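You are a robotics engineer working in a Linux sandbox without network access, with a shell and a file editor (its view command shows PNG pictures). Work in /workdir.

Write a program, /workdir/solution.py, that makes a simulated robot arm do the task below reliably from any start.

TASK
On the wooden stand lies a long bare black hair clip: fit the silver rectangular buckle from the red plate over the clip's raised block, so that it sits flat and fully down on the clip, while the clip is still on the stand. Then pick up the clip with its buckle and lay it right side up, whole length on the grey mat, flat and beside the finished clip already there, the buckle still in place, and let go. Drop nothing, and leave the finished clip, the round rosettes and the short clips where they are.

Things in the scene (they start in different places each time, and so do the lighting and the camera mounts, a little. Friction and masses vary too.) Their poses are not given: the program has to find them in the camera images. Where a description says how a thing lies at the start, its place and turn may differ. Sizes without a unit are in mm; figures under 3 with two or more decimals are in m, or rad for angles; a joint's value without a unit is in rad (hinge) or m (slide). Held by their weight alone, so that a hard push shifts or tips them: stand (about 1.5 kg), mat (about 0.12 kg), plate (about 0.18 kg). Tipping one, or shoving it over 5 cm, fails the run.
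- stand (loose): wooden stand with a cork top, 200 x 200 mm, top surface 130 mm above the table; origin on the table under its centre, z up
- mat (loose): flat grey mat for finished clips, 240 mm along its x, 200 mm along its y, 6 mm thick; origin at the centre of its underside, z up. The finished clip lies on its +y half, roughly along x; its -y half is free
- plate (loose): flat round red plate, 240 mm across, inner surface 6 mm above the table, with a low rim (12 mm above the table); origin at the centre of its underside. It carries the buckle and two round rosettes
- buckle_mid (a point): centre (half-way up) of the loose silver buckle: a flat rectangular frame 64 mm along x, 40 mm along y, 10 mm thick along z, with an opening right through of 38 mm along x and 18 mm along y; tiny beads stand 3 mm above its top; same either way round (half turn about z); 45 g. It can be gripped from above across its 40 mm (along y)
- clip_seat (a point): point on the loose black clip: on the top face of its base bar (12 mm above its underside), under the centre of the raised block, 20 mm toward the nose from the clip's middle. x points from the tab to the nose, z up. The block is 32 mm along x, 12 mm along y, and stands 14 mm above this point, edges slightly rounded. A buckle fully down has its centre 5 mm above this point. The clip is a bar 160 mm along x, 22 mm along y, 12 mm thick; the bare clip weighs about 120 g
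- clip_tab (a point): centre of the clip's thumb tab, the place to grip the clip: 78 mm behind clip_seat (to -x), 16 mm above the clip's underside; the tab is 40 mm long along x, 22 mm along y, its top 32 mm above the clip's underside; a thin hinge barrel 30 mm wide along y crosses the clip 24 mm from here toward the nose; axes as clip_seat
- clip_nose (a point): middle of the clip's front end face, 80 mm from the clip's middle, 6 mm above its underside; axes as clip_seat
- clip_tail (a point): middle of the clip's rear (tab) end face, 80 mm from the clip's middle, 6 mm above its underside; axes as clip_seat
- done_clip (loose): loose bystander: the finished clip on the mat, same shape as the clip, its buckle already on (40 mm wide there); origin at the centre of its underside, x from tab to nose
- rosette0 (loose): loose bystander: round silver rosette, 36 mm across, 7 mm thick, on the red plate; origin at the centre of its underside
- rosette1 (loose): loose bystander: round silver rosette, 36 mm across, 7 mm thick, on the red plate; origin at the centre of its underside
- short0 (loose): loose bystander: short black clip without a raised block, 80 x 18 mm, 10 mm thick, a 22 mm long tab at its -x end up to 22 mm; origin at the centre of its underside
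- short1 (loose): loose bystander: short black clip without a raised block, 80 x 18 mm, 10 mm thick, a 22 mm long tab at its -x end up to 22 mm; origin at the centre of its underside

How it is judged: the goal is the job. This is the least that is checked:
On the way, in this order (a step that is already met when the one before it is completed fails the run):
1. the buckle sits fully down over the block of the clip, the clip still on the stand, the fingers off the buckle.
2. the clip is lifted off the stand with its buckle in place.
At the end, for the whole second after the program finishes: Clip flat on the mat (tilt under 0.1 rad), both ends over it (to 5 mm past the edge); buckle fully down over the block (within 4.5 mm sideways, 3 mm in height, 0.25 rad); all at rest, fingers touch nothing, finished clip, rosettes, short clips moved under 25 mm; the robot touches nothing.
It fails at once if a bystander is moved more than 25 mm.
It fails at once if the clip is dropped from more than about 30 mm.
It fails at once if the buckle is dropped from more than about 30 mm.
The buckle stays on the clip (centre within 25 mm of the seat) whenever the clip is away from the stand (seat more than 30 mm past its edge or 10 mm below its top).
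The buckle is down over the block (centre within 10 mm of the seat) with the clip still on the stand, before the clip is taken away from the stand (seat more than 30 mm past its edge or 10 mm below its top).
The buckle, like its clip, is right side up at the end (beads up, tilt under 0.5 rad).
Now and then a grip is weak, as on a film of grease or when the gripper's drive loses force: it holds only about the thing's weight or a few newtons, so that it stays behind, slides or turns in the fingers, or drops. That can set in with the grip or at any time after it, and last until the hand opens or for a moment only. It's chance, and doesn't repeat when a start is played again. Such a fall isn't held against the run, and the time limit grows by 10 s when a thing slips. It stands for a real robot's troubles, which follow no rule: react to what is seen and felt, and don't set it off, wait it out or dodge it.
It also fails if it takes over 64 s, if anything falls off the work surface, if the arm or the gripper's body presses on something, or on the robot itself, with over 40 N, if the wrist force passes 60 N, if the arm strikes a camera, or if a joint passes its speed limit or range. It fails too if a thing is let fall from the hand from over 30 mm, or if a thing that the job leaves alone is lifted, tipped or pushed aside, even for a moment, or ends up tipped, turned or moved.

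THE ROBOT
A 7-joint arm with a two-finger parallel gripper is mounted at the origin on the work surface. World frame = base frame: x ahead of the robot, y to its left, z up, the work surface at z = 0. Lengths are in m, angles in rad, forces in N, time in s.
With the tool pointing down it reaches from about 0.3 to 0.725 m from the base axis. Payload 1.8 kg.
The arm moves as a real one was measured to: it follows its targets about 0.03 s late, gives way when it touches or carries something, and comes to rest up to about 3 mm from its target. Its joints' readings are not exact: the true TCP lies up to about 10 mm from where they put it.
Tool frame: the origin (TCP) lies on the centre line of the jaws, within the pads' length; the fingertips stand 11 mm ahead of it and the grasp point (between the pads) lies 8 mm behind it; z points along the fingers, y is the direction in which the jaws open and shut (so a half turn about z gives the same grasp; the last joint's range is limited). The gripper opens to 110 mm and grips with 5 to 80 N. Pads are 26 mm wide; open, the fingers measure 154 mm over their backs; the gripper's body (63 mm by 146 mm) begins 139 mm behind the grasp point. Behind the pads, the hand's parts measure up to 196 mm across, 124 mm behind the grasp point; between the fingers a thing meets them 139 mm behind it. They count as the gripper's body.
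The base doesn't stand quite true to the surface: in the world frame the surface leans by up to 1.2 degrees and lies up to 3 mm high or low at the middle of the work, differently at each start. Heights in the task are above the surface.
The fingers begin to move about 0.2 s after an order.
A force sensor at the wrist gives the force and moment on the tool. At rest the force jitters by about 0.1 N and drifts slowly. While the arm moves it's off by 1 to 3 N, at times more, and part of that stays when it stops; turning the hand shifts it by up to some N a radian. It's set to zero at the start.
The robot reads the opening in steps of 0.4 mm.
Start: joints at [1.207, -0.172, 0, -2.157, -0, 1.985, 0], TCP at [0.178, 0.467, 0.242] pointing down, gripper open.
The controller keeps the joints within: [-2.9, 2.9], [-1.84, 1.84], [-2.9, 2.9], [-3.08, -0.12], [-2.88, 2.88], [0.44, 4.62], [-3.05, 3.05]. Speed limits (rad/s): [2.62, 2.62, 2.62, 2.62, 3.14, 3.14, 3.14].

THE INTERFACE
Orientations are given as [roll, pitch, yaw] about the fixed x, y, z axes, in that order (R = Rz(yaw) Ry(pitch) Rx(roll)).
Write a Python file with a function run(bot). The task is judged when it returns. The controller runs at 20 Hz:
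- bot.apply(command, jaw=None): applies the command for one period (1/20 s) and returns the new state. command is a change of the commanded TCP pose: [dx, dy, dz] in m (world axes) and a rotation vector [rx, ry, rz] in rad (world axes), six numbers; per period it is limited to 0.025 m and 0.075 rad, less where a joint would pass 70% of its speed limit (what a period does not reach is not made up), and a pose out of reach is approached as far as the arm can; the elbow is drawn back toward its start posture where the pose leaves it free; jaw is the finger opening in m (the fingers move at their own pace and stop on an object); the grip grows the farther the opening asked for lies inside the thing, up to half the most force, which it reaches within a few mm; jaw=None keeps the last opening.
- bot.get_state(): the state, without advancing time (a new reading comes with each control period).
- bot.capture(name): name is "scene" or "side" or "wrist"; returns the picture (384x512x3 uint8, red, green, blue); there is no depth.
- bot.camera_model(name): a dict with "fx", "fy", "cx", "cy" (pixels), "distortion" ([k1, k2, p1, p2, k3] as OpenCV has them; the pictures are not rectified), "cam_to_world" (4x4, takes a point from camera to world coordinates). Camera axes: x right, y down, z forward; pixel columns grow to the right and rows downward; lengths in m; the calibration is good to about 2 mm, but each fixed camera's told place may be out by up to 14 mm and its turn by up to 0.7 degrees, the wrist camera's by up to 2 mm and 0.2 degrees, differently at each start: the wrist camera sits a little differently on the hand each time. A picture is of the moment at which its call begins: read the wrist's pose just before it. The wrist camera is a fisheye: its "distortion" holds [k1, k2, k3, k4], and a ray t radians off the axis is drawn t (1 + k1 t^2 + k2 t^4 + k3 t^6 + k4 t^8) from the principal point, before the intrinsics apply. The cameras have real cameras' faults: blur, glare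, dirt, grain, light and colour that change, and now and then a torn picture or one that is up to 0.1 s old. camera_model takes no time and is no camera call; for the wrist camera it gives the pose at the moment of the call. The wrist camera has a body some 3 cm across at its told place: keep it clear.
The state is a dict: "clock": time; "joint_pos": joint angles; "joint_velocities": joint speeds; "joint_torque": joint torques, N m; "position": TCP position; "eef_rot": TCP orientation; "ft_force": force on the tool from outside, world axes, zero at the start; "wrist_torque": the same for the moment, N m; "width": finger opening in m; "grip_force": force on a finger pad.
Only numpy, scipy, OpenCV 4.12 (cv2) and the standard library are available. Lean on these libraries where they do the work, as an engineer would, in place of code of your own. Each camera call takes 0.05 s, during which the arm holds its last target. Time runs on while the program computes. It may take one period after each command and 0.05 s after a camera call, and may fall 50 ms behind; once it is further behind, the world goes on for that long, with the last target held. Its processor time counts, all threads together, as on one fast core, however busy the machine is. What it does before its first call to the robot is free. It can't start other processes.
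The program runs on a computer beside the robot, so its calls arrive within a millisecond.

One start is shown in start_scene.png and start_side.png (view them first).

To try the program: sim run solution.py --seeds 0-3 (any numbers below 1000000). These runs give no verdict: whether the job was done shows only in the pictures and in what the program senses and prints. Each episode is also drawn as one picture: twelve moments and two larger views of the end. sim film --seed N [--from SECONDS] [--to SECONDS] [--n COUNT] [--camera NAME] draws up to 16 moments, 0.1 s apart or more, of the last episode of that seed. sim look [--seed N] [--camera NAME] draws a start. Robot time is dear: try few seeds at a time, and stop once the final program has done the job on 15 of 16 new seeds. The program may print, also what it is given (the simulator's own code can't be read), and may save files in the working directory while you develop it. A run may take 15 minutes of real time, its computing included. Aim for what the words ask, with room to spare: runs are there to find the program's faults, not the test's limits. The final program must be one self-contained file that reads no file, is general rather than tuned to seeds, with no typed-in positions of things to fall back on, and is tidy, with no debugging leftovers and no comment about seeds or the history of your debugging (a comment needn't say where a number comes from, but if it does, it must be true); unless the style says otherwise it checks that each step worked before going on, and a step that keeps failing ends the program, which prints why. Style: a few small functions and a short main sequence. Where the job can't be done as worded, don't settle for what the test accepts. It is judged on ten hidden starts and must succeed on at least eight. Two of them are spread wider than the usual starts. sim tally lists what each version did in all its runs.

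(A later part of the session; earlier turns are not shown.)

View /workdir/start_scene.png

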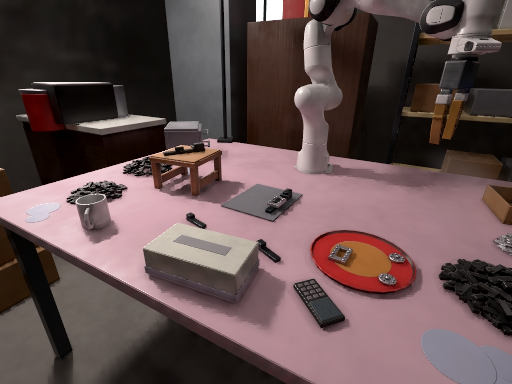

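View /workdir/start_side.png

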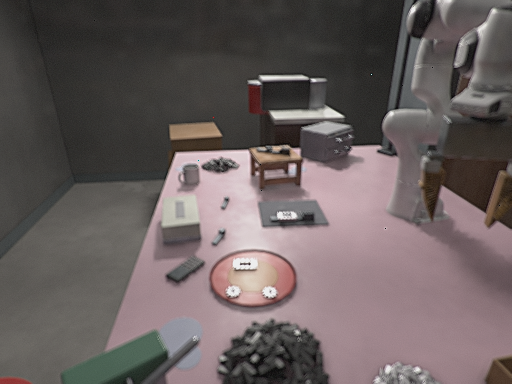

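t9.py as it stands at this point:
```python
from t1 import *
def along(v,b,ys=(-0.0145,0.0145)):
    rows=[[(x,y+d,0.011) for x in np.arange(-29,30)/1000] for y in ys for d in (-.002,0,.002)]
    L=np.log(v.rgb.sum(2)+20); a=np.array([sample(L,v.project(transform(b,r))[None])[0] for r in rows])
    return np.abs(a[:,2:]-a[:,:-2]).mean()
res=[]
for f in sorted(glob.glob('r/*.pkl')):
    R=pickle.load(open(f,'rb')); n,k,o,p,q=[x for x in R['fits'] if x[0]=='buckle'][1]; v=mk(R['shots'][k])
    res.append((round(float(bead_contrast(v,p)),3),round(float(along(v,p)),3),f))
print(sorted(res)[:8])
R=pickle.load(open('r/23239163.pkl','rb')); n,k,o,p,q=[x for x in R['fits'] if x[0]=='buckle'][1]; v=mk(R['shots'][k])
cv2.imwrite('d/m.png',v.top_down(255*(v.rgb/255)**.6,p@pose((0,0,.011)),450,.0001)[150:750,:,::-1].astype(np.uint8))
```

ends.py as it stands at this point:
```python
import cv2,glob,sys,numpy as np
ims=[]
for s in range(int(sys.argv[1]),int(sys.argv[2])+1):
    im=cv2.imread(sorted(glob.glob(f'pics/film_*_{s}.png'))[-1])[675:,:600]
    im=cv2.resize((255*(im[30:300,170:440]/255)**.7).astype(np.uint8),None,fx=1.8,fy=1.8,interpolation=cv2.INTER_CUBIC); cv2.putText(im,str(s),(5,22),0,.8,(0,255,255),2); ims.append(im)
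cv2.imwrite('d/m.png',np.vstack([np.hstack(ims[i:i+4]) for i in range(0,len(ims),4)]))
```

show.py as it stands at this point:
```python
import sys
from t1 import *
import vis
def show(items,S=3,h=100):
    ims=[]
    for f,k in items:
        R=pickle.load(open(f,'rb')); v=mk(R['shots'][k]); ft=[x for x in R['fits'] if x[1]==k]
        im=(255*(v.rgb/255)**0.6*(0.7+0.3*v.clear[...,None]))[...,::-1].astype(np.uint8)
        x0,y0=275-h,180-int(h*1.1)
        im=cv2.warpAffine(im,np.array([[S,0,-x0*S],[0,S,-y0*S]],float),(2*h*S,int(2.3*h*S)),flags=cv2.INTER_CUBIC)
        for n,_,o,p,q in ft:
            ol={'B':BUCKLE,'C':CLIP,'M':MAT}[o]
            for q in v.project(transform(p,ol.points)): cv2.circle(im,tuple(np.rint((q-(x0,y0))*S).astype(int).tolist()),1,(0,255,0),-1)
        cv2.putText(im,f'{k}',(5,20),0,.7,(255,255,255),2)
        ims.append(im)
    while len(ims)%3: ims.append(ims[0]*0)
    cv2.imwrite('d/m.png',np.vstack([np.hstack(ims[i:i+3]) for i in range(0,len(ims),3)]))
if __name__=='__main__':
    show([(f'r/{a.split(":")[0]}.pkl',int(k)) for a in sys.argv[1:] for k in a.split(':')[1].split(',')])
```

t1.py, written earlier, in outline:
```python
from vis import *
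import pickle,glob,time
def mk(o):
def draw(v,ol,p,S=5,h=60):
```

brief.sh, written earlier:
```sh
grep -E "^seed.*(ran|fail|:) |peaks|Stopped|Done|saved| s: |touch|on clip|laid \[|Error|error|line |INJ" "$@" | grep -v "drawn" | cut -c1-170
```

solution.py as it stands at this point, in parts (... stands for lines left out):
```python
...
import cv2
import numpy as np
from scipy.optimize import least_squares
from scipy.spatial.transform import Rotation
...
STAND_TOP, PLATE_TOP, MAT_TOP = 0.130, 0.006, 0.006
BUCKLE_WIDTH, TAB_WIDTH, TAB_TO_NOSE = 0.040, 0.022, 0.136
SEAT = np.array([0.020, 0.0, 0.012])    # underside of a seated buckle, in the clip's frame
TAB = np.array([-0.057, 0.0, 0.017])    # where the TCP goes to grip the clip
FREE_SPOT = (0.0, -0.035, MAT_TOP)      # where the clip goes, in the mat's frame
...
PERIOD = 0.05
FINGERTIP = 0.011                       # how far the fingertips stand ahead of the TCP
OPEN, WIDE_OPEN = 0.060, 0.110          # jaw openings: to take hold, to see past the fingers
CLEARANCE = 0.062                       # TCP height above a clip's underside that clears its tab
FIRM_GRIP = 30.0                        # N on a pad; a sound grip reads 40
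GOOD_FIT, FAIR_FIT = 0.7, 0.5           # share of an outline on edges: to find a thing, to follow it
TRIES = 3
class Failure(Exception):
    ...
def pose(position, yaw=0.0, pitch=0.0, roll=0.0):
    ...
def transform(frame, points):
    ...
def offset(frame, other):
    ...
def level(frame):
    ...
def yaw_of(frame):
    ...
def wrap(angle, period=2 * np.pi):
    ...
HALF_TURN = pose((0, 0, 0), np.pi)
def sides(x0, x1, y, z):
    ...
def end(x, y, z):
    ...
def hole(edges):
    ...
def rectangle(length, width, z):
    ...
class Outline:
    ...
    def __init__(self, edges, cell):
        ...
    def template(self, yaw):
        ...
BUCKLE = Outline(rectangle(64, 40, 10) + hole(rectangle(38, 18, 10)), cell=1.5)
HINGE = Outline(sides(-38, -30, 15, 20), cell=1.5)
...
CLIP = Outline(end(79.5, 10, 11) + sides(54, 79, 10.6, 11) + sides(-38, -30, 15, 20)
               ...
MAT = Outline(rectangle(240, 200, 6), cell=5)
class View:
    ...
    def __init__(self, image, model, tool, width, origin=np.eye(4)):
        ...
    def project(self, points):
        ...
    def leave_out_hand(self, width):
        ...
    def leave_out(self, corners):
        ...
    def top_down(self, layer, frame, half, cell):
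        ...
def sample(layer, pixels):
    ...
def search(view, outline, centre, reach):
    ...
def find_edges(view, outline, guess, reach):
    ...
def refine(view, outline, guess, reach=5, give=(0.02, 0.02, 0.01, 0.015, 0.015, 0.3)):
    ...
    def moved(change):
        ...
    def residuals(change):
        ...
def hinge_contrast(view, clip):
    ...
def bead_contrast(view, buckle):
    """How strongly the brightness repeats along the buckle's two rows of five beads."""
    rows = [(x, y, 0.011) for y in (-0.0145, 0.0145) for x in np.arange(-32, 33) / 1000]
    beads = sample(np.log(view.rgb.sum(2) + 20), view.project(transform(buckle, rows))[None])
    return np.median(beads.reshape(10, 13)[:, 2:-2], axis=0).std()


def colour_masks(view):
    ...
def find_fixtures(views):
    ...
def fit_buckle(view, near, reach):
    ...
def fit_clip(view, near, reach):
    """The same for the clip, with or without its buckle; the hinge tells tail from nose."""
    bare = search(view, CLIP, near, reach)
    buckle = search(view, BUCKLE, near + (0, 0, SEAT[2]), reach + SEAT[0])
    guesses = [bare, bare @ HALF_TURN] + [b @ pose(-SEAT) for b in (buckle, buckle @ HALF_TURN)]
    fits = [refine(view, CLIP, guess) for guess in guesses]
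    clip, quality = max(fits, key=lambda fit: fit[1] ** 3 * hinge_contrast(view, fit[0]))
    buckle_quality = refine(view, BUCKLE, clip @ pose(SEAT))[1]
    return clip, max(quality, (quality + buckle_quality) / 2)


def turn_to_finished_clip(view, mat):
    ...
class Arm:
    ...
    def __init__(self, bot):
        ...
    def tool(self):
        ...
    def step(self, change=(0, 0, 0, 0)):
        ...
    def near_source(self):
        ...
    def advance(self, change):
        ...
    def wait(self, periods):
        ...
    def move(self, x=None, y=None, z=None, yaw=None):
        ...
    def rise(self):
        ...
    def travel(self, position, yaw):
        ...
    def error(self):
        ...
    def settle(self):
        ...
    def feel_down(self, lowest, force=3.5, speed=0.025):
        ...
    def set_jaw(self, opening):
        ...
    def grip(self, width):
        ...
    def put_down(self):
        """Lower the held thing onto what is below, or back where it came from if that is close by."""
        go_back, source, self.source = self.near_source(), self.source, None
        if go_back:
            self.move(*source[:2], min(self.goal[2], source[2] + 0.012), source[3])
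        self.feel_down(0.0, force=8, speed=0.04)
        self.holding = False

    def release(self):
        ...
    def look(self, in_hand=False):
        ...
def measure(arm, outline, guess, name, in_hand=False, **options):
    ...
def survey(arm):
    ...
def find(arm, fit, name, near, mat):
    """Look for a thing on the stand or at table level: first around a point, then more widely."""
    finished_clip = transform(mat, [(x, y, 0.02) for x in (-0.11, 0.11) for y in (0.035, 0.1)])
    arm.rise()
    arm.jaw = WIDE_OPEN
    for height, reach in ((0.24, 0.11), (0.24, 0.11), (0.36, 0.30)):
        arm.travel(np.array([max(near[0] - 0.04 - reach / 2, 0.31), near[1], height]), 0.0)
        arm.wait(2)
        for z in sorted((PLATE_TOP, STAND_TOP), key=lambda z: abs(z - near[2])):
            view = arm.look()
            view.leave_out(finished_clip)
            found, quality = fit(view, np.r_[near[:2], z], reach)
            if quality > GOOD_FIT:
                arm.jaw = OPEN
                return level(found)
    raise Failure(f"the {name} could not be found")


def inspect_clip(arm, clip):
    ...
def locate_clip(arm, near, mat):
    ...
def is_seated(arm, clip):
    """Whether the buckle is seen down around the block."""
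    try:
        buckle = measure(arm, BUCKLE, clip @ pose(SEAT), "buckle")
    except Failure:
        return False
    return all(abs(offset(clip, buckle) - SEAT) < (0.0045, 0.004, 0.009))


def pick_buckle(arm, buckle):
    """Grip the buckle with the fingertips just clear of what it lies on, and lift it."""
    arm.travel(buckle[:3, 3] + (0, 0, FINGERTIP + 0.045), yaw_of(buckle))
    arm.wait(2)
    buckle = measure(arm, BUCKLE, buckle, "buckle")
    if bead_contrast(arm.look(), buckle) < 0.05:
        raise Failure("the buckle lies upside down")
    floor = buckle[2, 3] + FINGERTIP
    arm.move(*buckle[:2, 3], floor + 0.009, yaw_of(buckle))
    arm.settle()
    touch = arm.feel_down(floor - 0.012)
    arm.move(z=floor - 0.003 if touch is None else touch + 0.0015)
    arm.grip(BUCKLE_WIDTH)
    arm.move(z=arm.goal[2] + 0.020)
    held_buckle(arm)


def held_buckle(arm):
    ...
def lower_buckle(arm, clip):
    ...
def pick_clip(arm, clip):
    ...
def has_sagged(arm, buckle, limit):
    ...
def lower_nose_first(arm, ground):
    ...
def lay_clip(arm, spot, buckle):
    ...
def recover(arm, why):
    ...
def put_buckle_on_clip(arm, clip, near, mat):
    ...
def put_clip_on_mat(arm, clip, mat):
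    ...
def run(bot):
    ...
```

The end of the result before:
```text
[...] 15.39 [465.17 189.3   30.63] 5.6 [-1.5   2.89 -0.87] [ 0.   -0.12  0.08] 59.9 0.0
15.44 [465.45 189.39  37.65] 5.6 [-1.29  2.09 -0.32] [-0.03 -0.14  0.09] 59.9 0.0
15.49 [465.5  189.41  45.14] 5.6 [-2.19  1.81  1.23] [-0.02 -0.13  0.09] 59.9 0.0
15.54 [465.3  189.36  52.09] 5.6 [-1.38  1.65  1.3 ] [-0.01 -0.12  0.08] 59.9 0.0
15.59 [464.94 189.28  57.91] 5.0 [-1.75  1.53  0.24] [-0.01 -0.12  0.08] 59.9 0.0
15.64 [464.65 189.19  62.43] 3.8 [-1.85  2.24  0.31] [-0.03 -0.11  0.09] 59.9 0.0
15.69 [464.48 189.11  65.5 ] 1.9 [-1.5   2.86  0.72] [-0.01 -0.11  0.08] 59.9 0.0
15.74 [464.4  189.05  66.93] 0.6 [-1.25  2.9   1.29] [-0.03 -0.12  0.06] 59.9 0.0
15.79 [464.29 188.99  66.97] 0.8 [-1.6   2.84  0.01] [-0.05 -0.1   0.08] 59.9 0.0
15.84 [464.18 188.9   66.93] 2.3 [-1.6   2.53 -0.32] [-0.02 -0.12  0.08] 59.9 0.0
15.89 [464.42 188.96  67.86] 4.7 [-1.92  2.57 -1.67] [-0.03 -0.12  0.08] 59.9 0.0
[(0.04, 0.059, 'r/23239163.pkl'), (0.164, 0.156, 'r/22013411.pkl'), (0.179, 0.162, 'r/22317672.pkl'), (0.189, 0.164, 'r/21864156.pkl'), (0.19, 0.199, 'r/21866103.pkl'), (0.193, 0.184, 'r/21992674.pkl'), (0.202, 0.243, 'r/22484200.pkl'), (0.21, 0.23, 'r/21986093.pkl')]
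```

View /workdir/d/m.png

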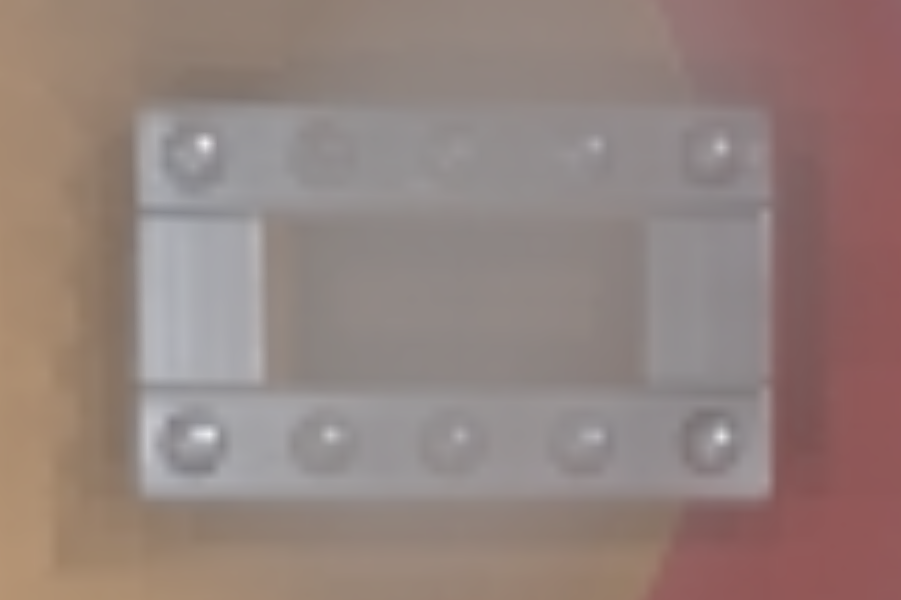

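```bash
cd /workdir; python3 - <<'E'
s=open('vis.py').read()
s=s.replace('''"""How strongly the brightness repeats along the buckle's two rows of five beads."""''','''"""How clearly the second clearest of the ten beads shows; dirt on the lens may hide the rest."""''')
s=s.replace("return np.median(beads.reshape(10, 13)[:, 2:-2], axis=0).std()","return np.sort(beads.reshape(10, 13)[:, 2:-2].std(1))[-2]")
open('vis.py','w').write(s)
s=open('act.py').read()
s=s.replace("        self.feel_down(0.0, force=8, speed=0.04)\n","        self.feel_down(source[2] + 0.001 if go_back else 0.0, force=7)\n")
s=s.replace("buckle) < 0.05:","buckle) < 0.04:")
open('act.py','w').write(s)
E
python3 t9.py; cat vis.py act.py | grep -v '#DBG' > solution.py; (cat vis.py act.py rec.py inj.py) > dev_a.py; sim run dev_a.py --seeds 306-306 > o3.txt; bash brief.sh o3.txt; sim tally | tail -2
```

```text
[(0.117, 0.059, 'r/23239163.pkl'), (0.209, 0.184, 'r/21992674.pkl'), (0.226, 0.226, 'r/21625988.pkl'), (0.229, 0.162, 'r/22317672.pkl'), (0.234, 0.199, 'r/21866103.pkl'), (0.242, 0.156, 'r/22013411.pkl'), (0.254, 0.235, 'r/22020560.pkl'), (0.258, 0.242, 'r/22012994.pkl')]
seed 306: ran (49.44 s, 0.79 s of it while the program computed)
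  peaks (forces smoothed over 0.04 s; joint_speed as a share of its limit): {'wrist_N': 7.41, 'joint_speed': 0.43}
    plate touch -0.0024095099338809767
    INJ b 14.25
    14.5 s: the grip is weak
    plate touch -0.0020786374626118286
    seat touch -0.0026212904577188056 [-0.0002  0.     -0.0026  0.0005]
    on clip [1.8, -0.7, 0.1, -0.2, 0.1, 0.0]
    tab touch None
    INJ c 35.5167
    35.8 s: the grip is weak
    on clip [2.8, -2.6, 0.1, -0.1, 0.0, -0.4]
    tab touch None
    mat touch 1.7041448552527344e-05
    laid [0.8, -1.2, -0.8, -0.1, 0.1, -0.0]
    Done: the clip lies on the mat with its buckle on.
    saved r/23335305.pkl
version 22, dev_a.py: 1 runs, on seeds 306; peak wrist force 7 N, highest fall 7 mm, largest shift of a thing to be left alone 1 mm
The program as it stands hasn't run.
```

```bash
cd /workdir; sed -i 's/< (0.0045, 0.004, 0.009))/< (0.005, 0.0045, 0.009))/' act.py; cat vis.py act.py | grep -v '#DBG' > solution.py; sim run solution.py --seeds 400-407 | grep -vE "drawn|printed"; python3 ends.py 400 407; sim tally | tail -1
```

View /workdir/d/m.png

```text
seed 400: ran (31.63 s, 0.43 s of it while the program computed)
  peaks (forces smoothed over 0.04 s; joint_speed as a share of its limit): {'wrist_N': 8.58, 'joint_speed': 0.4}
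    Done: the clip lies on the mat with its buckle on.
seed 401: ran (31.22 s, 0.47 s of it while the program computed)
  peaks (forces smoothed over 0.04 s; joint_speed as a share of its limit): {'wrist_N': 6.53, 'joint_speed': 0.37}
    Done: the clip lies on the mat with its buckle on.
seed 402: ran (30.62 s, 0.47 s of it while the program computed)
  peaks (forces smoothed over 0.04 s; joint_speed as a share of its limit): {'wrist_N': 5.85, 'joint_speed': 0.3}
    Done: the clip lies on the mat with its buckle on.
seed 403: ran (30.14 s, 0.44 s of it while the program computed)
  peaks (forces smoothed over 0.04 s; joint_speed as a share of its limit): {'wrist_N': 4.88, 'joint_speed': 0.32}
    Done: the clip lies on the mat with its buckle on.
seed 404: ran (32.14 s, 0.44 s of it while the program computed)
  peaks (forces smoothed over 0.04 s; joint_speed as a share of its limit): {'wrist_N': 8.26, 'joint_speed': 0.4}
    Done: the clip lies on the mat with its buckle on.
seed 405: ran (28.52 s, 0.42 s of it while the program computed)
  peaks (forces smoothed over 0.04 s; joint_speed as a share of its limit): {'wrist_N': 6.07, 'joint_speed': 0.38}
    Done: the clip lies on the mat with its buckle on.
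seed 406: ran (45.8 s, 2.6 s of it while the program computed)
  peaks (forces smoothed over 0.04 s; joint_speed as a share of its limit): {'wrist_N': 7.08, 'joint_speed': 0.44}
    30.1 s: the grip is weak
    Done: the clip lies on the mat with its buckle on.
seed 407: ran (31.89 s, 0.44 s of it while the program computed)
  peaks (forces smoothed over 0.04 s; joint_speed as a share of its limit): {'wrist_N': 8.65, 'joint_speed': 0.38}
    Done: the clip lies on the mat with its buckle on.
8 run
version 23, solution.py as it stands: 8 runs, on seeds 400-407; peak wrist force 9 N, highest fall 8 mm, largest shift of a thing to be left alone 0 mm
```

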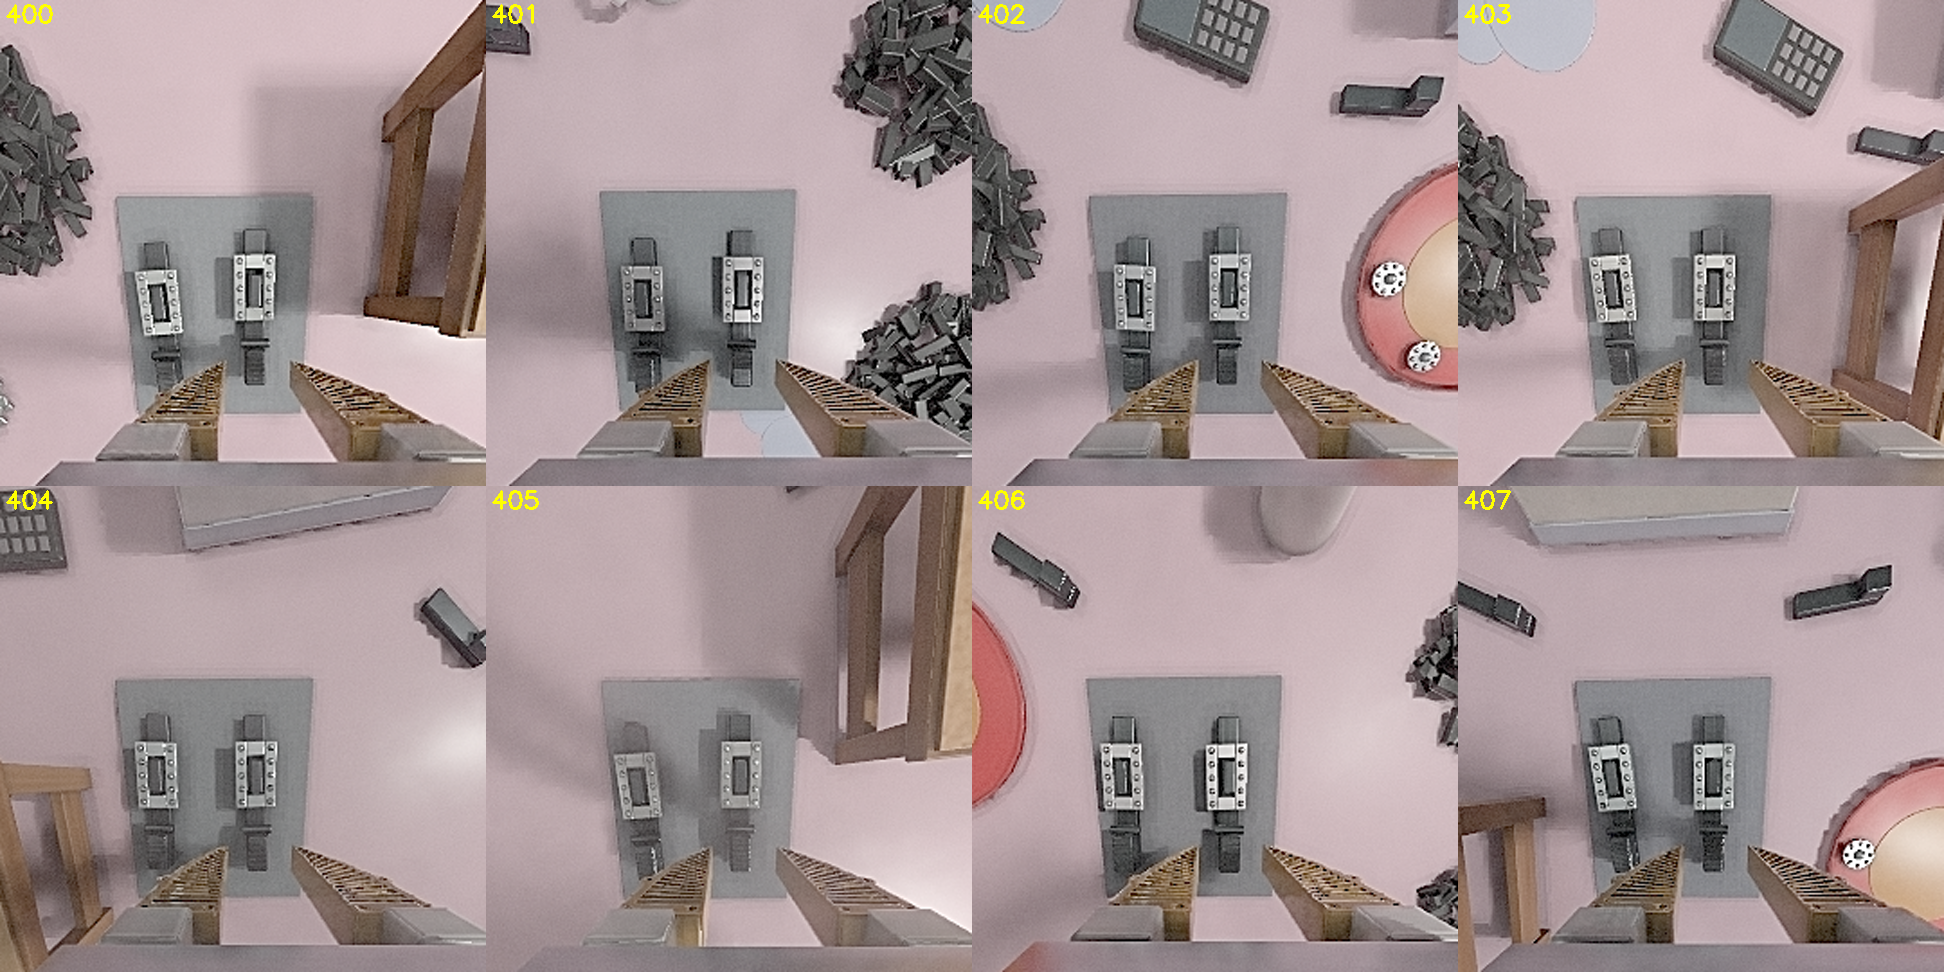

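```bash
cd /workdir; cat vis.py act.py rec.py > dev.py; sim run dev.py --seeds 406-406 > o2.txt; head -32 o2.txt; f=$(grep saved o2.txt | grep -oE '[0-9]+'); python3 show.py $f:6,8,10,11,12,13
```

View /workdir/d/m.png

```text
seed 406: ran (37.27 s, 2.37 s of it while the program computed)
  peaks (forces smoothed over 0.04 s; joint_speed as a share of its limit): {'wrist_N': 6.94, 'joint_speed': 0.44}
  printed:
    [0.6   0.01  0.006] [0.44 0.26 0.13] [ 0.53  -0.3    0.006]
    4.3 #5 mat [532.3, -290.0, -0.5, -0.4, 0.4, 6.2] 1.0
    detail 399.79587 22.65775
    either [(0.63, 0.09), (0.66, 0.09), (0.3, 0.03), (0.24, 0.01)]
    6.4 #6 clip rough [426.7, 308.2, 142.7, 0.1, -0.5, 137.8] 0.66
    either [(0.5, 0.3), (0.35, 0.01), (0.33, 0.26), (0.42, 0.01)]
    6.4 #7 clip rough [500.7, 260.5, 12.2, 0.1, 0.2, -39.0] 0.5
    either [(0.61, 0.08), (0.61, 0.09), (0.34, 0.02), (0.29, 0.01)]
    7.2 #8 clip rough [426.6, 308.1, 143.1, 0.1, -0.5, 138.1] 0.61
    either [(0.3, 0.12), (0.34, 0.25), (0.19, 0.21), (0.14, 0.02)]
    7.2 #9 clip rough [454.2, 294.5, 26.7, -0.2, 0.1, 142.0] 0.34
    either [(0.8, 0.17), (0.75, 0.05), (0.16, 0.07), (0.42, 0.01)]
    8.8 #10 clip rough [431.2, 304.6, 138.2, 0.0, 0.0, -41.8] 0.8
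    11.7 #11 clip [428.6, 306.9, 139.5, -0.2, -0.2, -41.4] 0.74
    11.7 #12 clip [428.5, 306.8, 139.5, -0.1, -0.3, -41.4] 0.62
    13.5 #13 buckle rough [601.6, -19.8, 17.2, -0.0, 0.0, 71.1] 1.0
    16.0 #14 buckle [601.1, -15.5, 11.6, -0.1, 0.0, 71.2] 1.0
    16.0 #15 buckle [601.1, -15.5, 11.5, -0.1, 0.1, 71.2] 1.0
    plate touch -0.001553541423958544
    grip 0.037389 39.99974861741066
    19.2 #17 held buckle [0.0, 1.5, 11.8, 180.0, -0.7, -0.2] 0.99
    19.2 #18 held buckle [0.1, 1.6, 11.9, 180.0, -0.7, -0.2] 0.99
    23.0 #19 held buckle [0.5, 1.6, 11.1, -180.0, -1.4, 0.5] 0.92
    23.0 #20 held buckle [0.6, 1.6, 11.2, 180.0, -1.3, 0.4] 0.94
    23.0 #21 clip [428.1, 306.5, 139.4, -0.1, -0.3, -41.5] 0.66
    23.0 #22 clip [428.2, 306.4, 139.4, -0.1, -0.3, -41.8] 0.75
    seat touch 0.0010490706603069333 [-0.0001 -0.     -0.0013 -0.0013]
    27.1 #23 clip [428.8, 306.7, 140.5, -0.1, -0.1, -41.6] 0.84
    27.1 #24 clip [428.5, 306.7, 139.4, -0.1, 0.0, -41.8] 0.85
```

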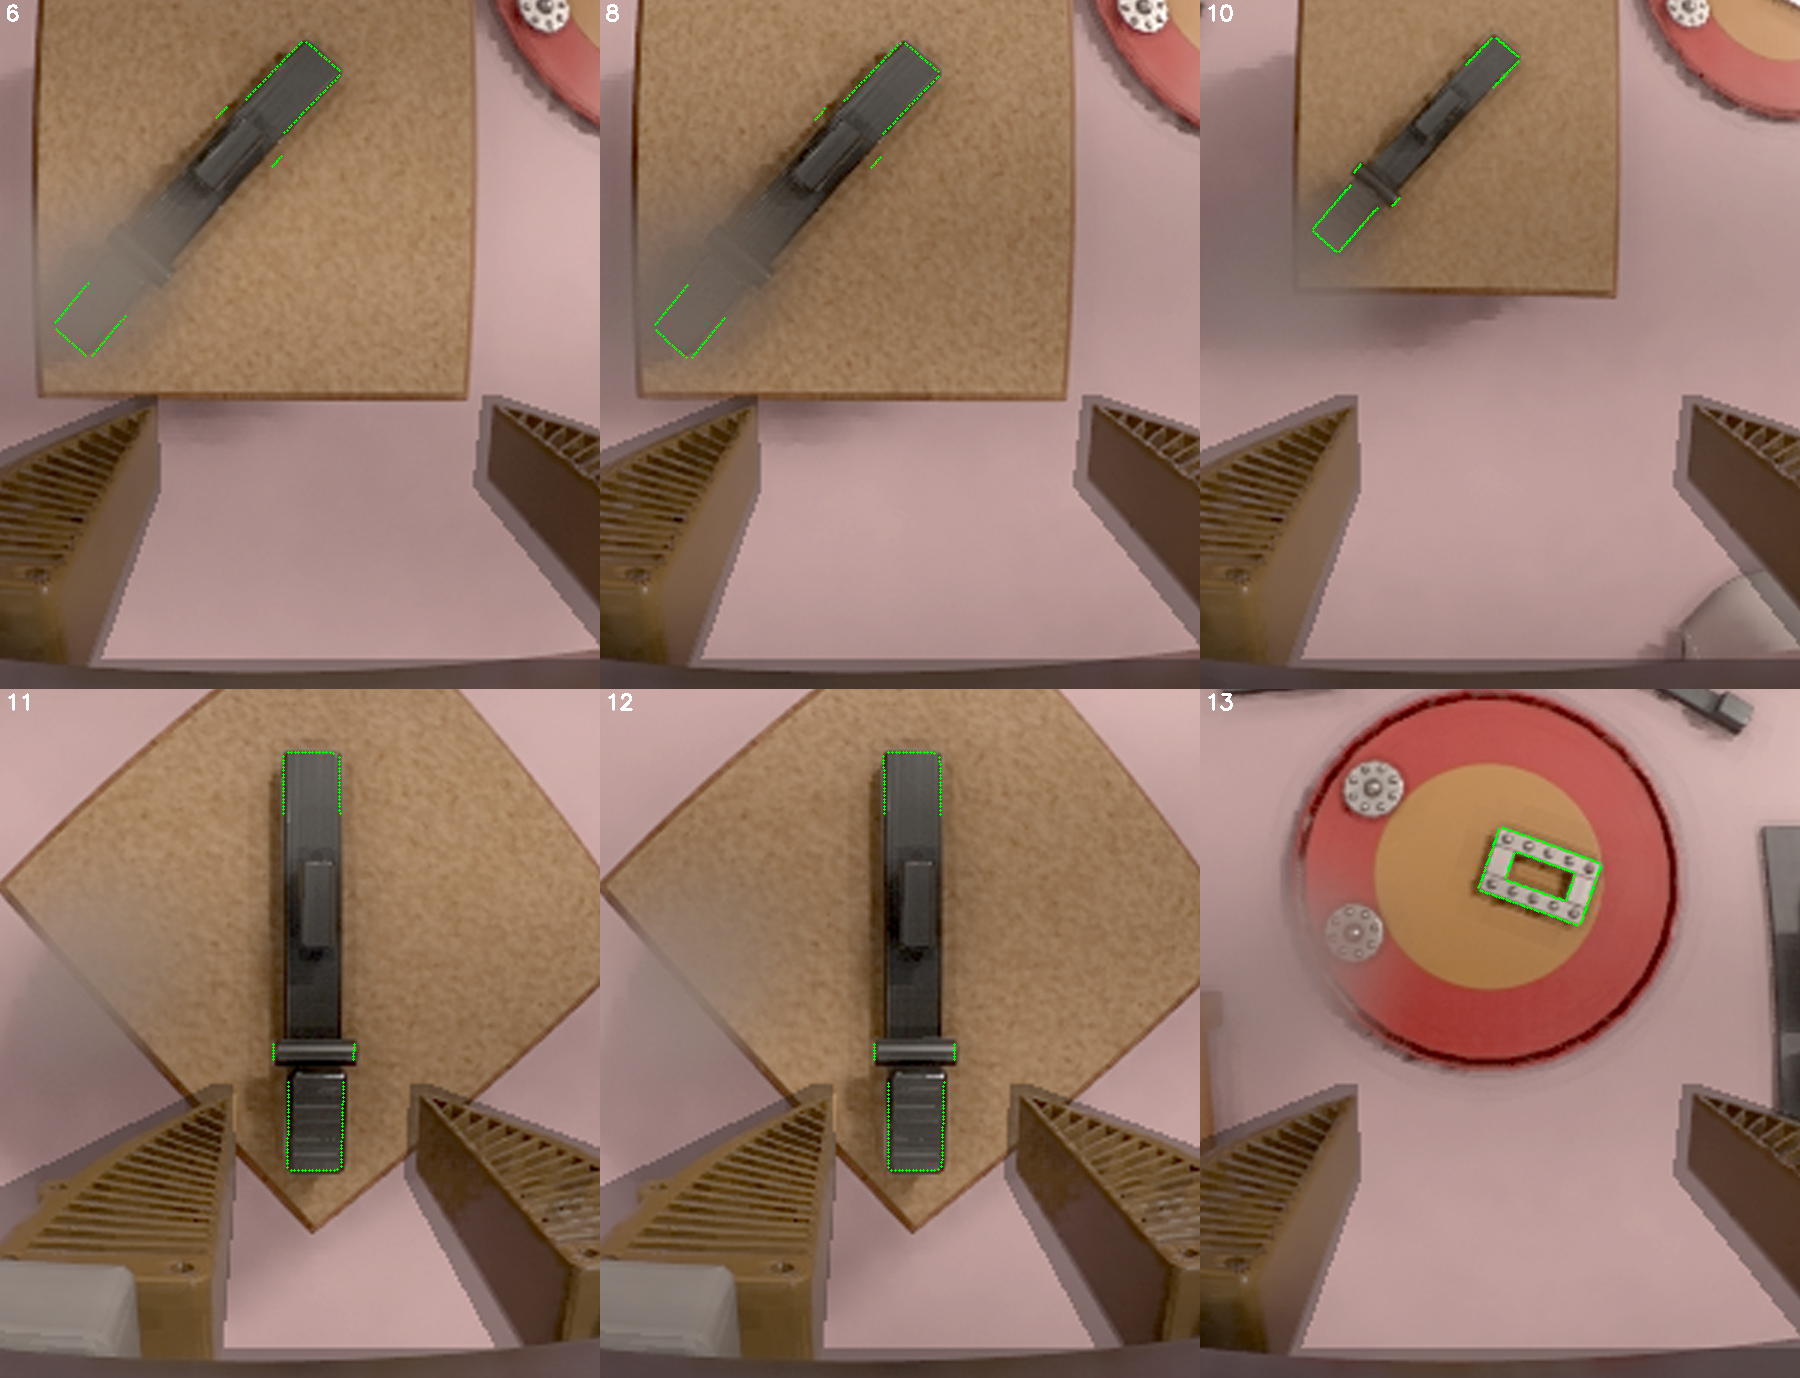

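```bash
cd /workdir; python3 - <<'E'
s=open('act.py').read()
s=s.replace('''    clip, quality = max(fits, key=lambda fit: fit[1] ** 3 * hinge_contrast(view, fit[0]))
''','''    scores = [quality ** 3 * hinge_contrast(view, clip) for clip, quality in fits]
    clip, quality = fits[np.argmax(scores)]
    if any(other[:3, 0] @ clip[:3, 0] < 0 and score > 0.5 * max(scores) for (other, _), score in zip(fits, scores)):
        return clip, 0.0        # it might as well lie the other way round
''')
s=s.replace('''    for height, reach in ((0.24, 0.11), (0.24, 0.11), (0.36, 0.30)):
        arm.travel(np.array([max(near[0] - 0.04 - reach / 2, 0.31), near[1], height]), 0.0)
''','''    # Each viewpoint puts the thing on another part of the lens, which may be dirty.
    for aside, height, reach in ((0, 0.24, 0.11), (0.07, 0.24, 0.11), (-0.07, 0.24, 0.11), (0, 0.36, 0.30)):
        arm.travel(np.array([max(near[0] - 0.04 - reach / 2, 0.31), near[1] + aside, height]), 0.0)
''')
open('act.py','w').write(s)
E
cat vis.py act.py | grep -v '#DBG' > solution.py
cat > t10.py <<'E'
import pickle,glob,numpy as np
import solution as S
from t1 import desc
def mk(o):
    t,m,im,s=o; return S.View(im,m,S.pose(s['position'],*s['eef_rot'][::-1]),s['width'])
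bare=[];on=[];rej=0;n=0
for f in sorted(glob.glob('r/*.pkl')):
    R=pickle.load(open(f,'rb'))
    for nme,k,o,p,q in R['fits']:
        if nme=='clip rough' and q>.6:
            c,q2=S.fit_clip(mk(R['shots'][k]),np.r_[p[:2,3],.13 if p[2,3]>.07 else .006],.11); n+=1
            if q2<.7 or c[:3,0]@p[:3,0]<0: print(f,k,desc(p),round(q,2),desc(c),round(q2,2))
    nme,k,o,p,q=[x for x in R['fits'] if x[0]=='clip'][1]
    b,qb=S.refine(mk(R['shots'][k]),S.BUCKLE,p@S.pose(S.SEAT)); bare.append((round(float(qb),2),bool(all(abs(S.offset(p,b)-S.SEAT)<(0.005, 0.0045, 0.009)))))
print(n,sorted(bare)[::-1][:12])
E
python3 t10.py
```

```text
r/22237519.pkl 42 [449.4 312.6  22.4   0.4  -0.2 171.3] 0.66 [449.7 313.   21.7   0.4  -0.2 171.6] 0.68
r/22237519.pkl 44 [449.6 311.6  23.6   0.4  -0.2 171.3] 0.61 [449.5 311.6  23.5   0.4  -0.2 171.2] 0.61
r/22295115.pkl 39 [540.6 227.7  34.3  -0.    0.2 177.6] 0.67 [516.6 322.4  19.8  -0.1  -0.5  -2.2] 0.76
r/22295115.pkl 41 [609.8 503.1  29.3   0.1  -1.1  18.2] 0.61 [ 568.   674.9   -6.5    0.    -0.9 -118.6] 0.0
r/23448733.pkl 6 [426.7 308.2 142.7   0.1  -0.5 137.8] 0.66 [426.7 308.1 142.5   0.1  -0.5 137.9] 0.0
r/23448733.pkl 8 [426.6 308.1 143.1   0.1  -0.5 138.1] 0.61 [426.6 308.  142.8   0.1  -0.5 138.1] 0.0
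49 [(0.51, False), (0.43, False), (0.38, False), (0.37, False), (0.33, False), (0.32, False), (0.31, False), (0.31, False), (0.28, False), (0.27, False), (0.26, False), (0.25, False)]
```

```bash
cd /workdir; sim run solution.py --seeds 500-507 | grep -vE "drawn|printed"; python3 ends.py 500 507; sim tally | tail -1
```

View /workdir/d/m.png

```text
seed 500: ran (32.93 s, 0.48 s of it while the program computed)
  peaks (forces smoothed over 0.04 s; joint_speed as a share of its limit): {'wrist_N': 6.13, 'joint_speed': 0.44}
    Done: the clip lies on the mat with its buckle on.
seed 501: ran (31.42 s, 0.47 s of it while the program computed)
  peaks (forces smoothed over 0.04 s; joint_speed as a share of its limit): {'wrist_N': 6.69, 'joint_speed': 0.4}
    Done: the clip lies on the mat with its buckle on.
seed 502: ran (33.02 s, 0.47 s of it while the program computed)
  peaks (forces smoothed over 0.04 s; joint_speed as a share of its limit): {'wrist_N': 6.32, 'joint_speed': 0.42}
    Done: the clip lies on the mat with its buckle on.
seed 503: ran (30.11 s, 0.46 s of it while the program computed)
  peaks (forces smoothed over 0.04 s; joint_speed as a share of its limit): {'wrist_N': 6.88, 'joint_speed': 0.4}
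    Done: the clip lies on the mat with its buckle on.
seed 504: ran (32.13 s, 0.43 s of it while the program computed)
  peaks (forces smoothed over 0.04 s; joint_speed as a share of its limit): {'wrist_N': 8.45, 'joint_speed': 0.35}
    Done: the clip lies on the mat with its buckle on.
seed 505: ran (31.86 s, 0.41 s of it while the program computed)
  peaks (forces smoothed over 0.04 s; joint_speed as a share of its limit): {'wrist_N': 7.84, 'joint_speed': 0.41}
    Done: the clip lies on the mat with its buckle on.
seed 506: ran (33.27 s, 0.42 s of it while the program computed)
  peaks (forces smoothed over 0.04 s; joint_speed as a share of its limit): {'wrist_N': 6.99, 'joint_speed': 0.43}
    Done: the clip lies on the mat with its buckle on.
seed 507: ran (33.79 s, 0.44 s of it while the program computed)
  peaks (forces smoothed over 0.04 s; joint_speed as a share of its limit): {'wrist_N': 7.05, 'joint_speed': 0.49}
    Done: the clip lies on the mat with its buckle on.
8 run
version 25, solution.py as it stands: 8 runs, on seeds 500-507; peak wrist force 8 N, highest fall 8 mm, largest shift of a thing to be left alone 0 mm
```

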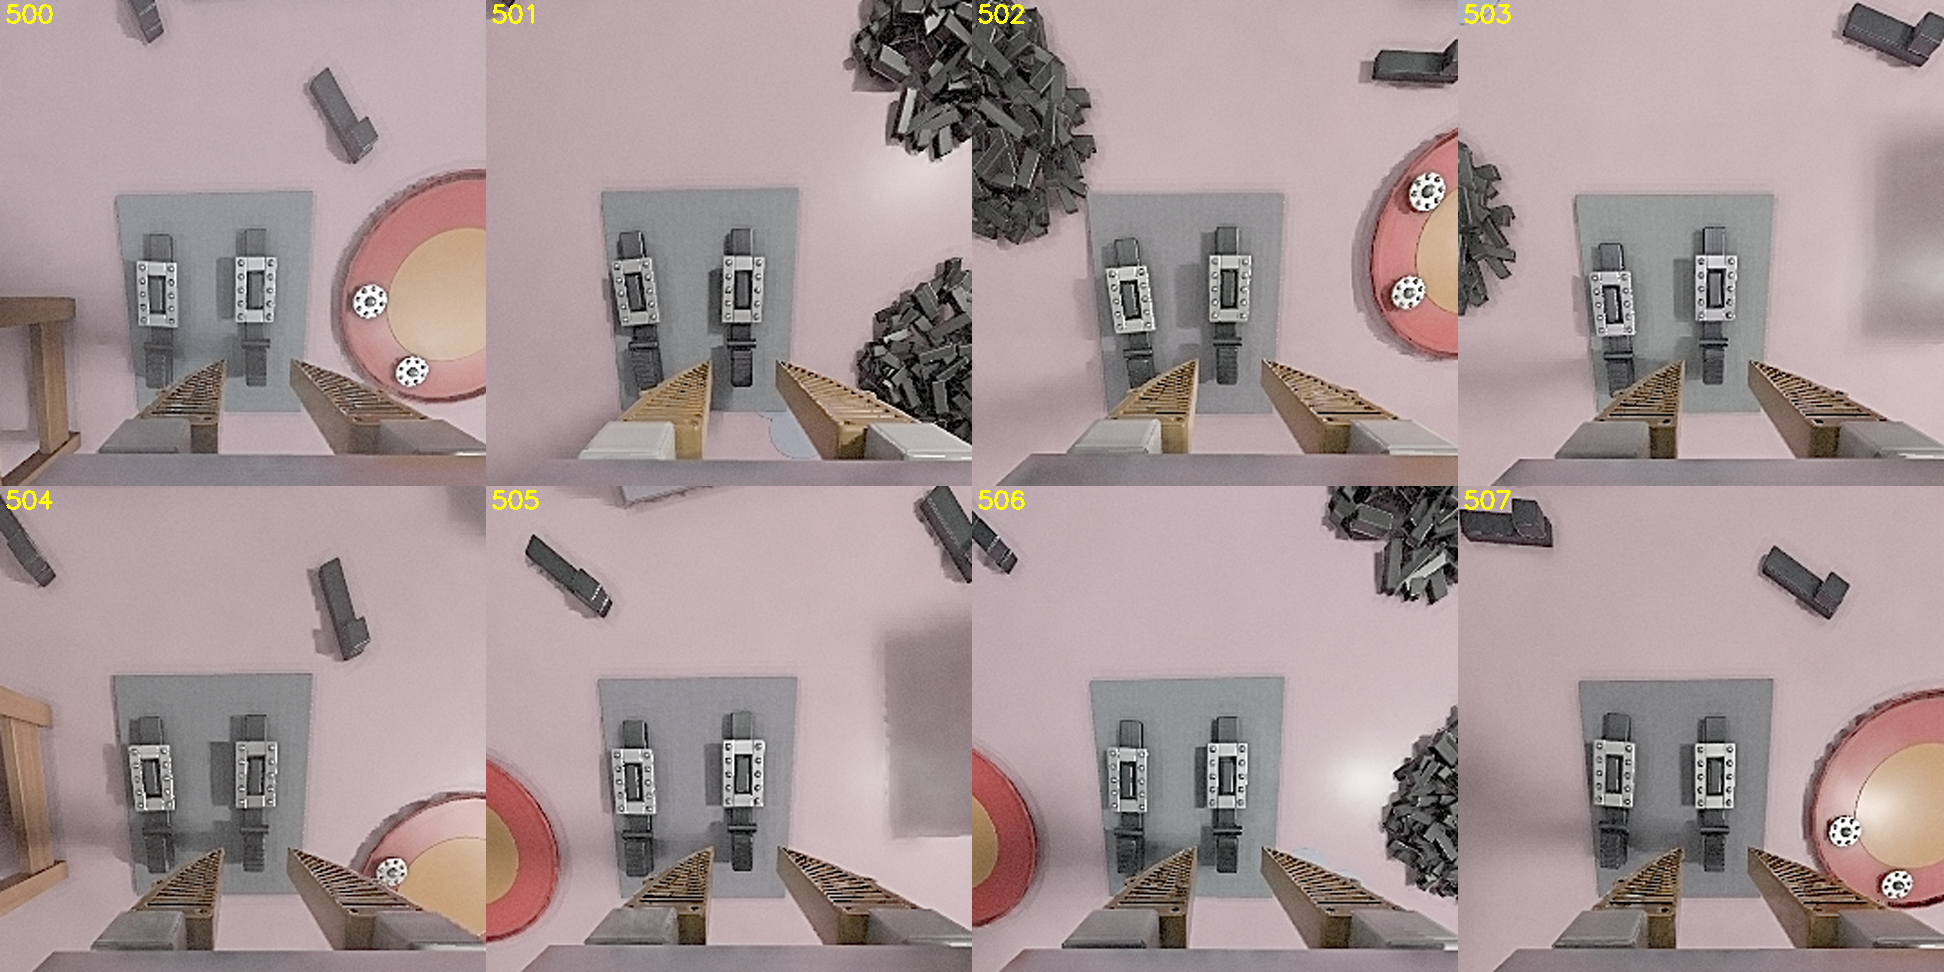

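```bash
cd /workdir; sim run solution.py --seeds 508-515 | grep -vE "drawn|printed"; python3 ends.py 508 515; sim tally; grep -nE "DBG|seed|open\(|pickle" solution.py; wc -l solution.py; sed -n '/^class Arm/,/def advance/p' solution.py
```

View /workdir/d/m.png

```text
seed 508: ran (33.28 s, 0.43 s of it while the program computed)
  peaks (forces smoothed over 0.04 s; joint_speed as a share of its limit): {'wrist_N': 6.38, 'joint_speed': 0.38}
    Done: the clip lies on the mat with its buckle on.
seed 509: ran (32.02 s, 0.47 s of it while the program computed)
  peaks (forces smoothed over 0.04 s; joint_speed as a share of its limit): {'wrist_N': 5.07, 'joint_speed': 0.42}
    Done: the clip lies on the mat with its buckle on.
seed 510: ran (31.22 s, 0.47 s of it while the program computed)
  peaks (forces smoothed over 0.04 s; joint_speed as a share of its limit): {'wrist_N': 6.46, 'joint_speed': 0.41}
    Done: the clip lies on the mat with its buckle on.
seed 511: ran (31.18 s, 0.48 s of it while the program computed)
  peaks (forces smoothed over 0.04 s; joint_speed as a share of its limit): {'wrist_N': 7.78, 'joint_speed': 0.36}
    Done: the clip lies on the mat with its buckle on.
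seed 512: ran (30.64 s, 0.44 s of it while the program computed)
  peaks (forces smoothed over 0.04 s; joint_speed as a share of its limit): {'wrist_N': 8.03, 'joint_speed': 0.38}
    Done: the clip lies on the mat with its buckle on.
seed 513: ran (30.45 s, 0.45 s of it while the program computed)
  peaks (forces smoothed over 0.04 s; joint_speed as a share of its limit): {'wrist_N': 6.65, 'joint_speed': 0.38}
    Done: the clip lies on the mat with its buckle on.
seed 514: ran (35.21 s, 0.46 s of it while the program computed)
  peaks (forces smoothed over 0.04 s; joint_speed as a share of its limit): {'wrist_N': 9.81, 'joint_speed': 0.43}
    Done: the clip lies on the mat with its buckle on.
seed 515: ran (35.0 s, 0.45 s of it while the program computed)
  peaks (forces smoothed over 0.04 s; joint_speed as a share of its limit): {'wrist_N': 9.46, 'joint_speed': 0.36}
    Done: the clip lies on the mat with its buckle on.
8 run
versions 1-13: 42 runs
version 14, dev_a.py: 1 runs, on seeds 105; peak wrist force 8 N, highest fall 8 mm, largest shift of a thing to be left alone 1 mm
version 15, dev_a.py: 1 runs, on seeds 105; peak wrist force 7 N, highest fall 8 mm, largest shift of a thing to be left alone 0 mm
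version 16, solution.py: 8 runs, on seeds 200-207; peak wrist force 10 N, highest fall 113 mm, largest shift of a thing to be left alone 10 mm
version 17, dev_a.py: 1 runs, on seeds 204; peak wrist force 8 N, highest fall 8 mm, largest shift of a thing to be left alone 6 mm
version 18, dev_a.py: 1 runs, on seeds 204; peak wrist force 9 N, highest fall 8 mm, largest shift of a thing to be left alone 2 mm
version 19, solution.py: 8 runs, on seeds 300-307; peak wrist force 7 N, highest fall 8 mm, largest shift of a thing to be left alone 5 mm
version 20, dev.py: 1 runs, on seeds 306; peak wrist force 10 N, highest fall 7 mm, largest shift of a thing to be left alone 0 mm
version 21, dev_a.py: 1 runs, on seeds 300; peak wrist force 11 N, highest fall 8 mm, largest shift of a thing to be left alone 3 mm
version 22, dev_a.py: 1 runs, on seeds 306; peak wrist force 7 N, highest fall 7 mm, largest shift of a thing to be left alone 1 mm
version 23, solution.py: 8 runs, on seeds 400-407; peak wrist force 9 N, highest fall 8 mm, largest shift of a thing to be left alone 0 mm
version 24, dev.py: 1 runs, on seeds 406; peak wrist force 7 N, highest fall 8 mm, largest shift of a thing to be left alone 0 mm
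version 25, solution.py as it stands: 16 runs, on seeds 500-515; peak wrist force 10 N, highest fall 13 mm, largest shift of a thing to be left alone 1 mm
672 solution.py
class Arm:
    """Moves the tool, always pointing down, and watches what it holds."""

    def __init__(self, bot):
        self.bot = bot
        self.state = bot.get_state()
        self.goal = np.r_[self.state["position"], self.state["eef_rot"][2]]   # x, y, z, yaw
        self.jaw = self.state["width"]
        self.holding = False
        self.source = None      # the goal at which the held thing was gripped
        self.safe_height = STAND_TOP + CLEARANCE + 0.03     # lowered once the stand is measured

    @property
    def tool(self):
        return pose(self.state["position"], *self.state["eef_rot"][::-1])

    def step(self, change=(0, 0, 0, 0)):
        self.state = self.bot.apply([*change[:3], 0, 0, change[3]], self.jaw)
        # A thing that has slid to the fingertips narrows the opening too, but still loads the pads.
        if self.holding and self.state["width"] < self.jaw + 0.002 and self.state["grip_force"] < 0.5:
            self.holding = False
            raise Failure("it slipped out of the fingers")
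        # Further from where it was picked up, carrying on is the quickest way to put it down.
        if self.holding and self.state["grip_force"] < FIRM_GRIP and self.near_source():
            raise Failure("the grip is weak")

    def near_source(self):
        return self.source is not None and np.linalg.norm((self.goal - self.source)[:2]) < 0.05

    def advance(self, change):
```

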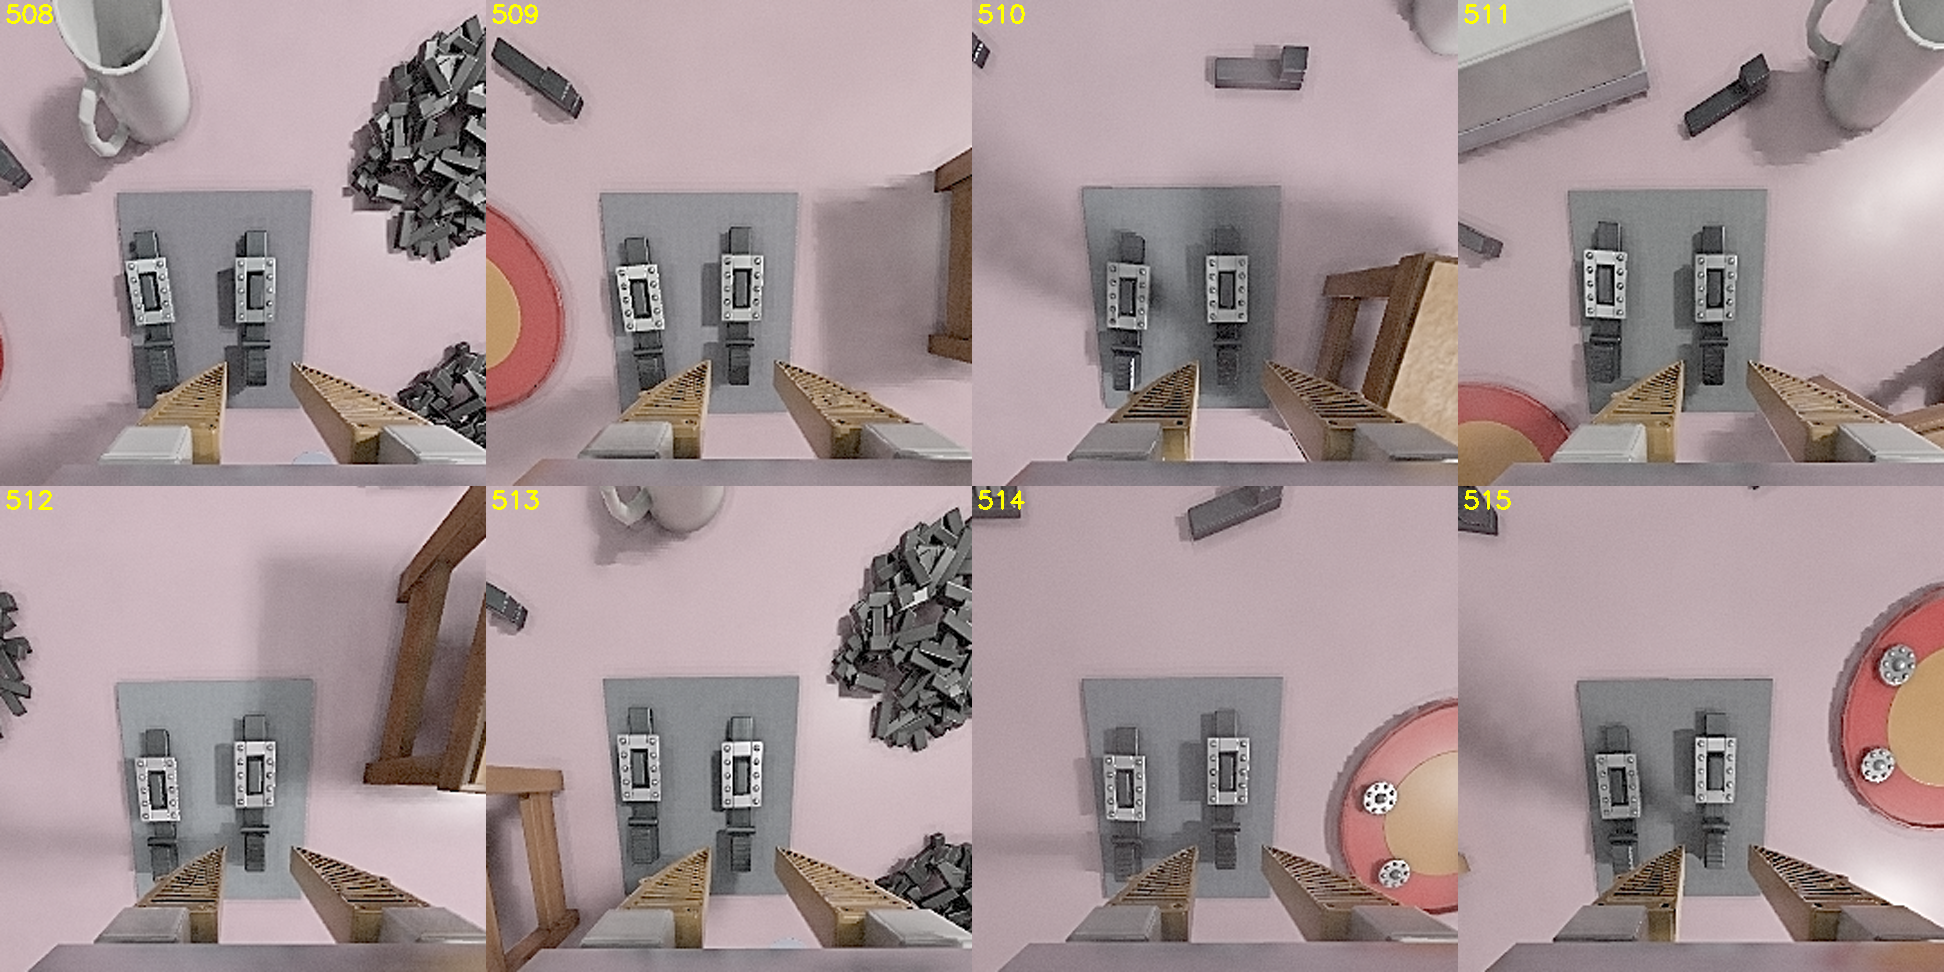

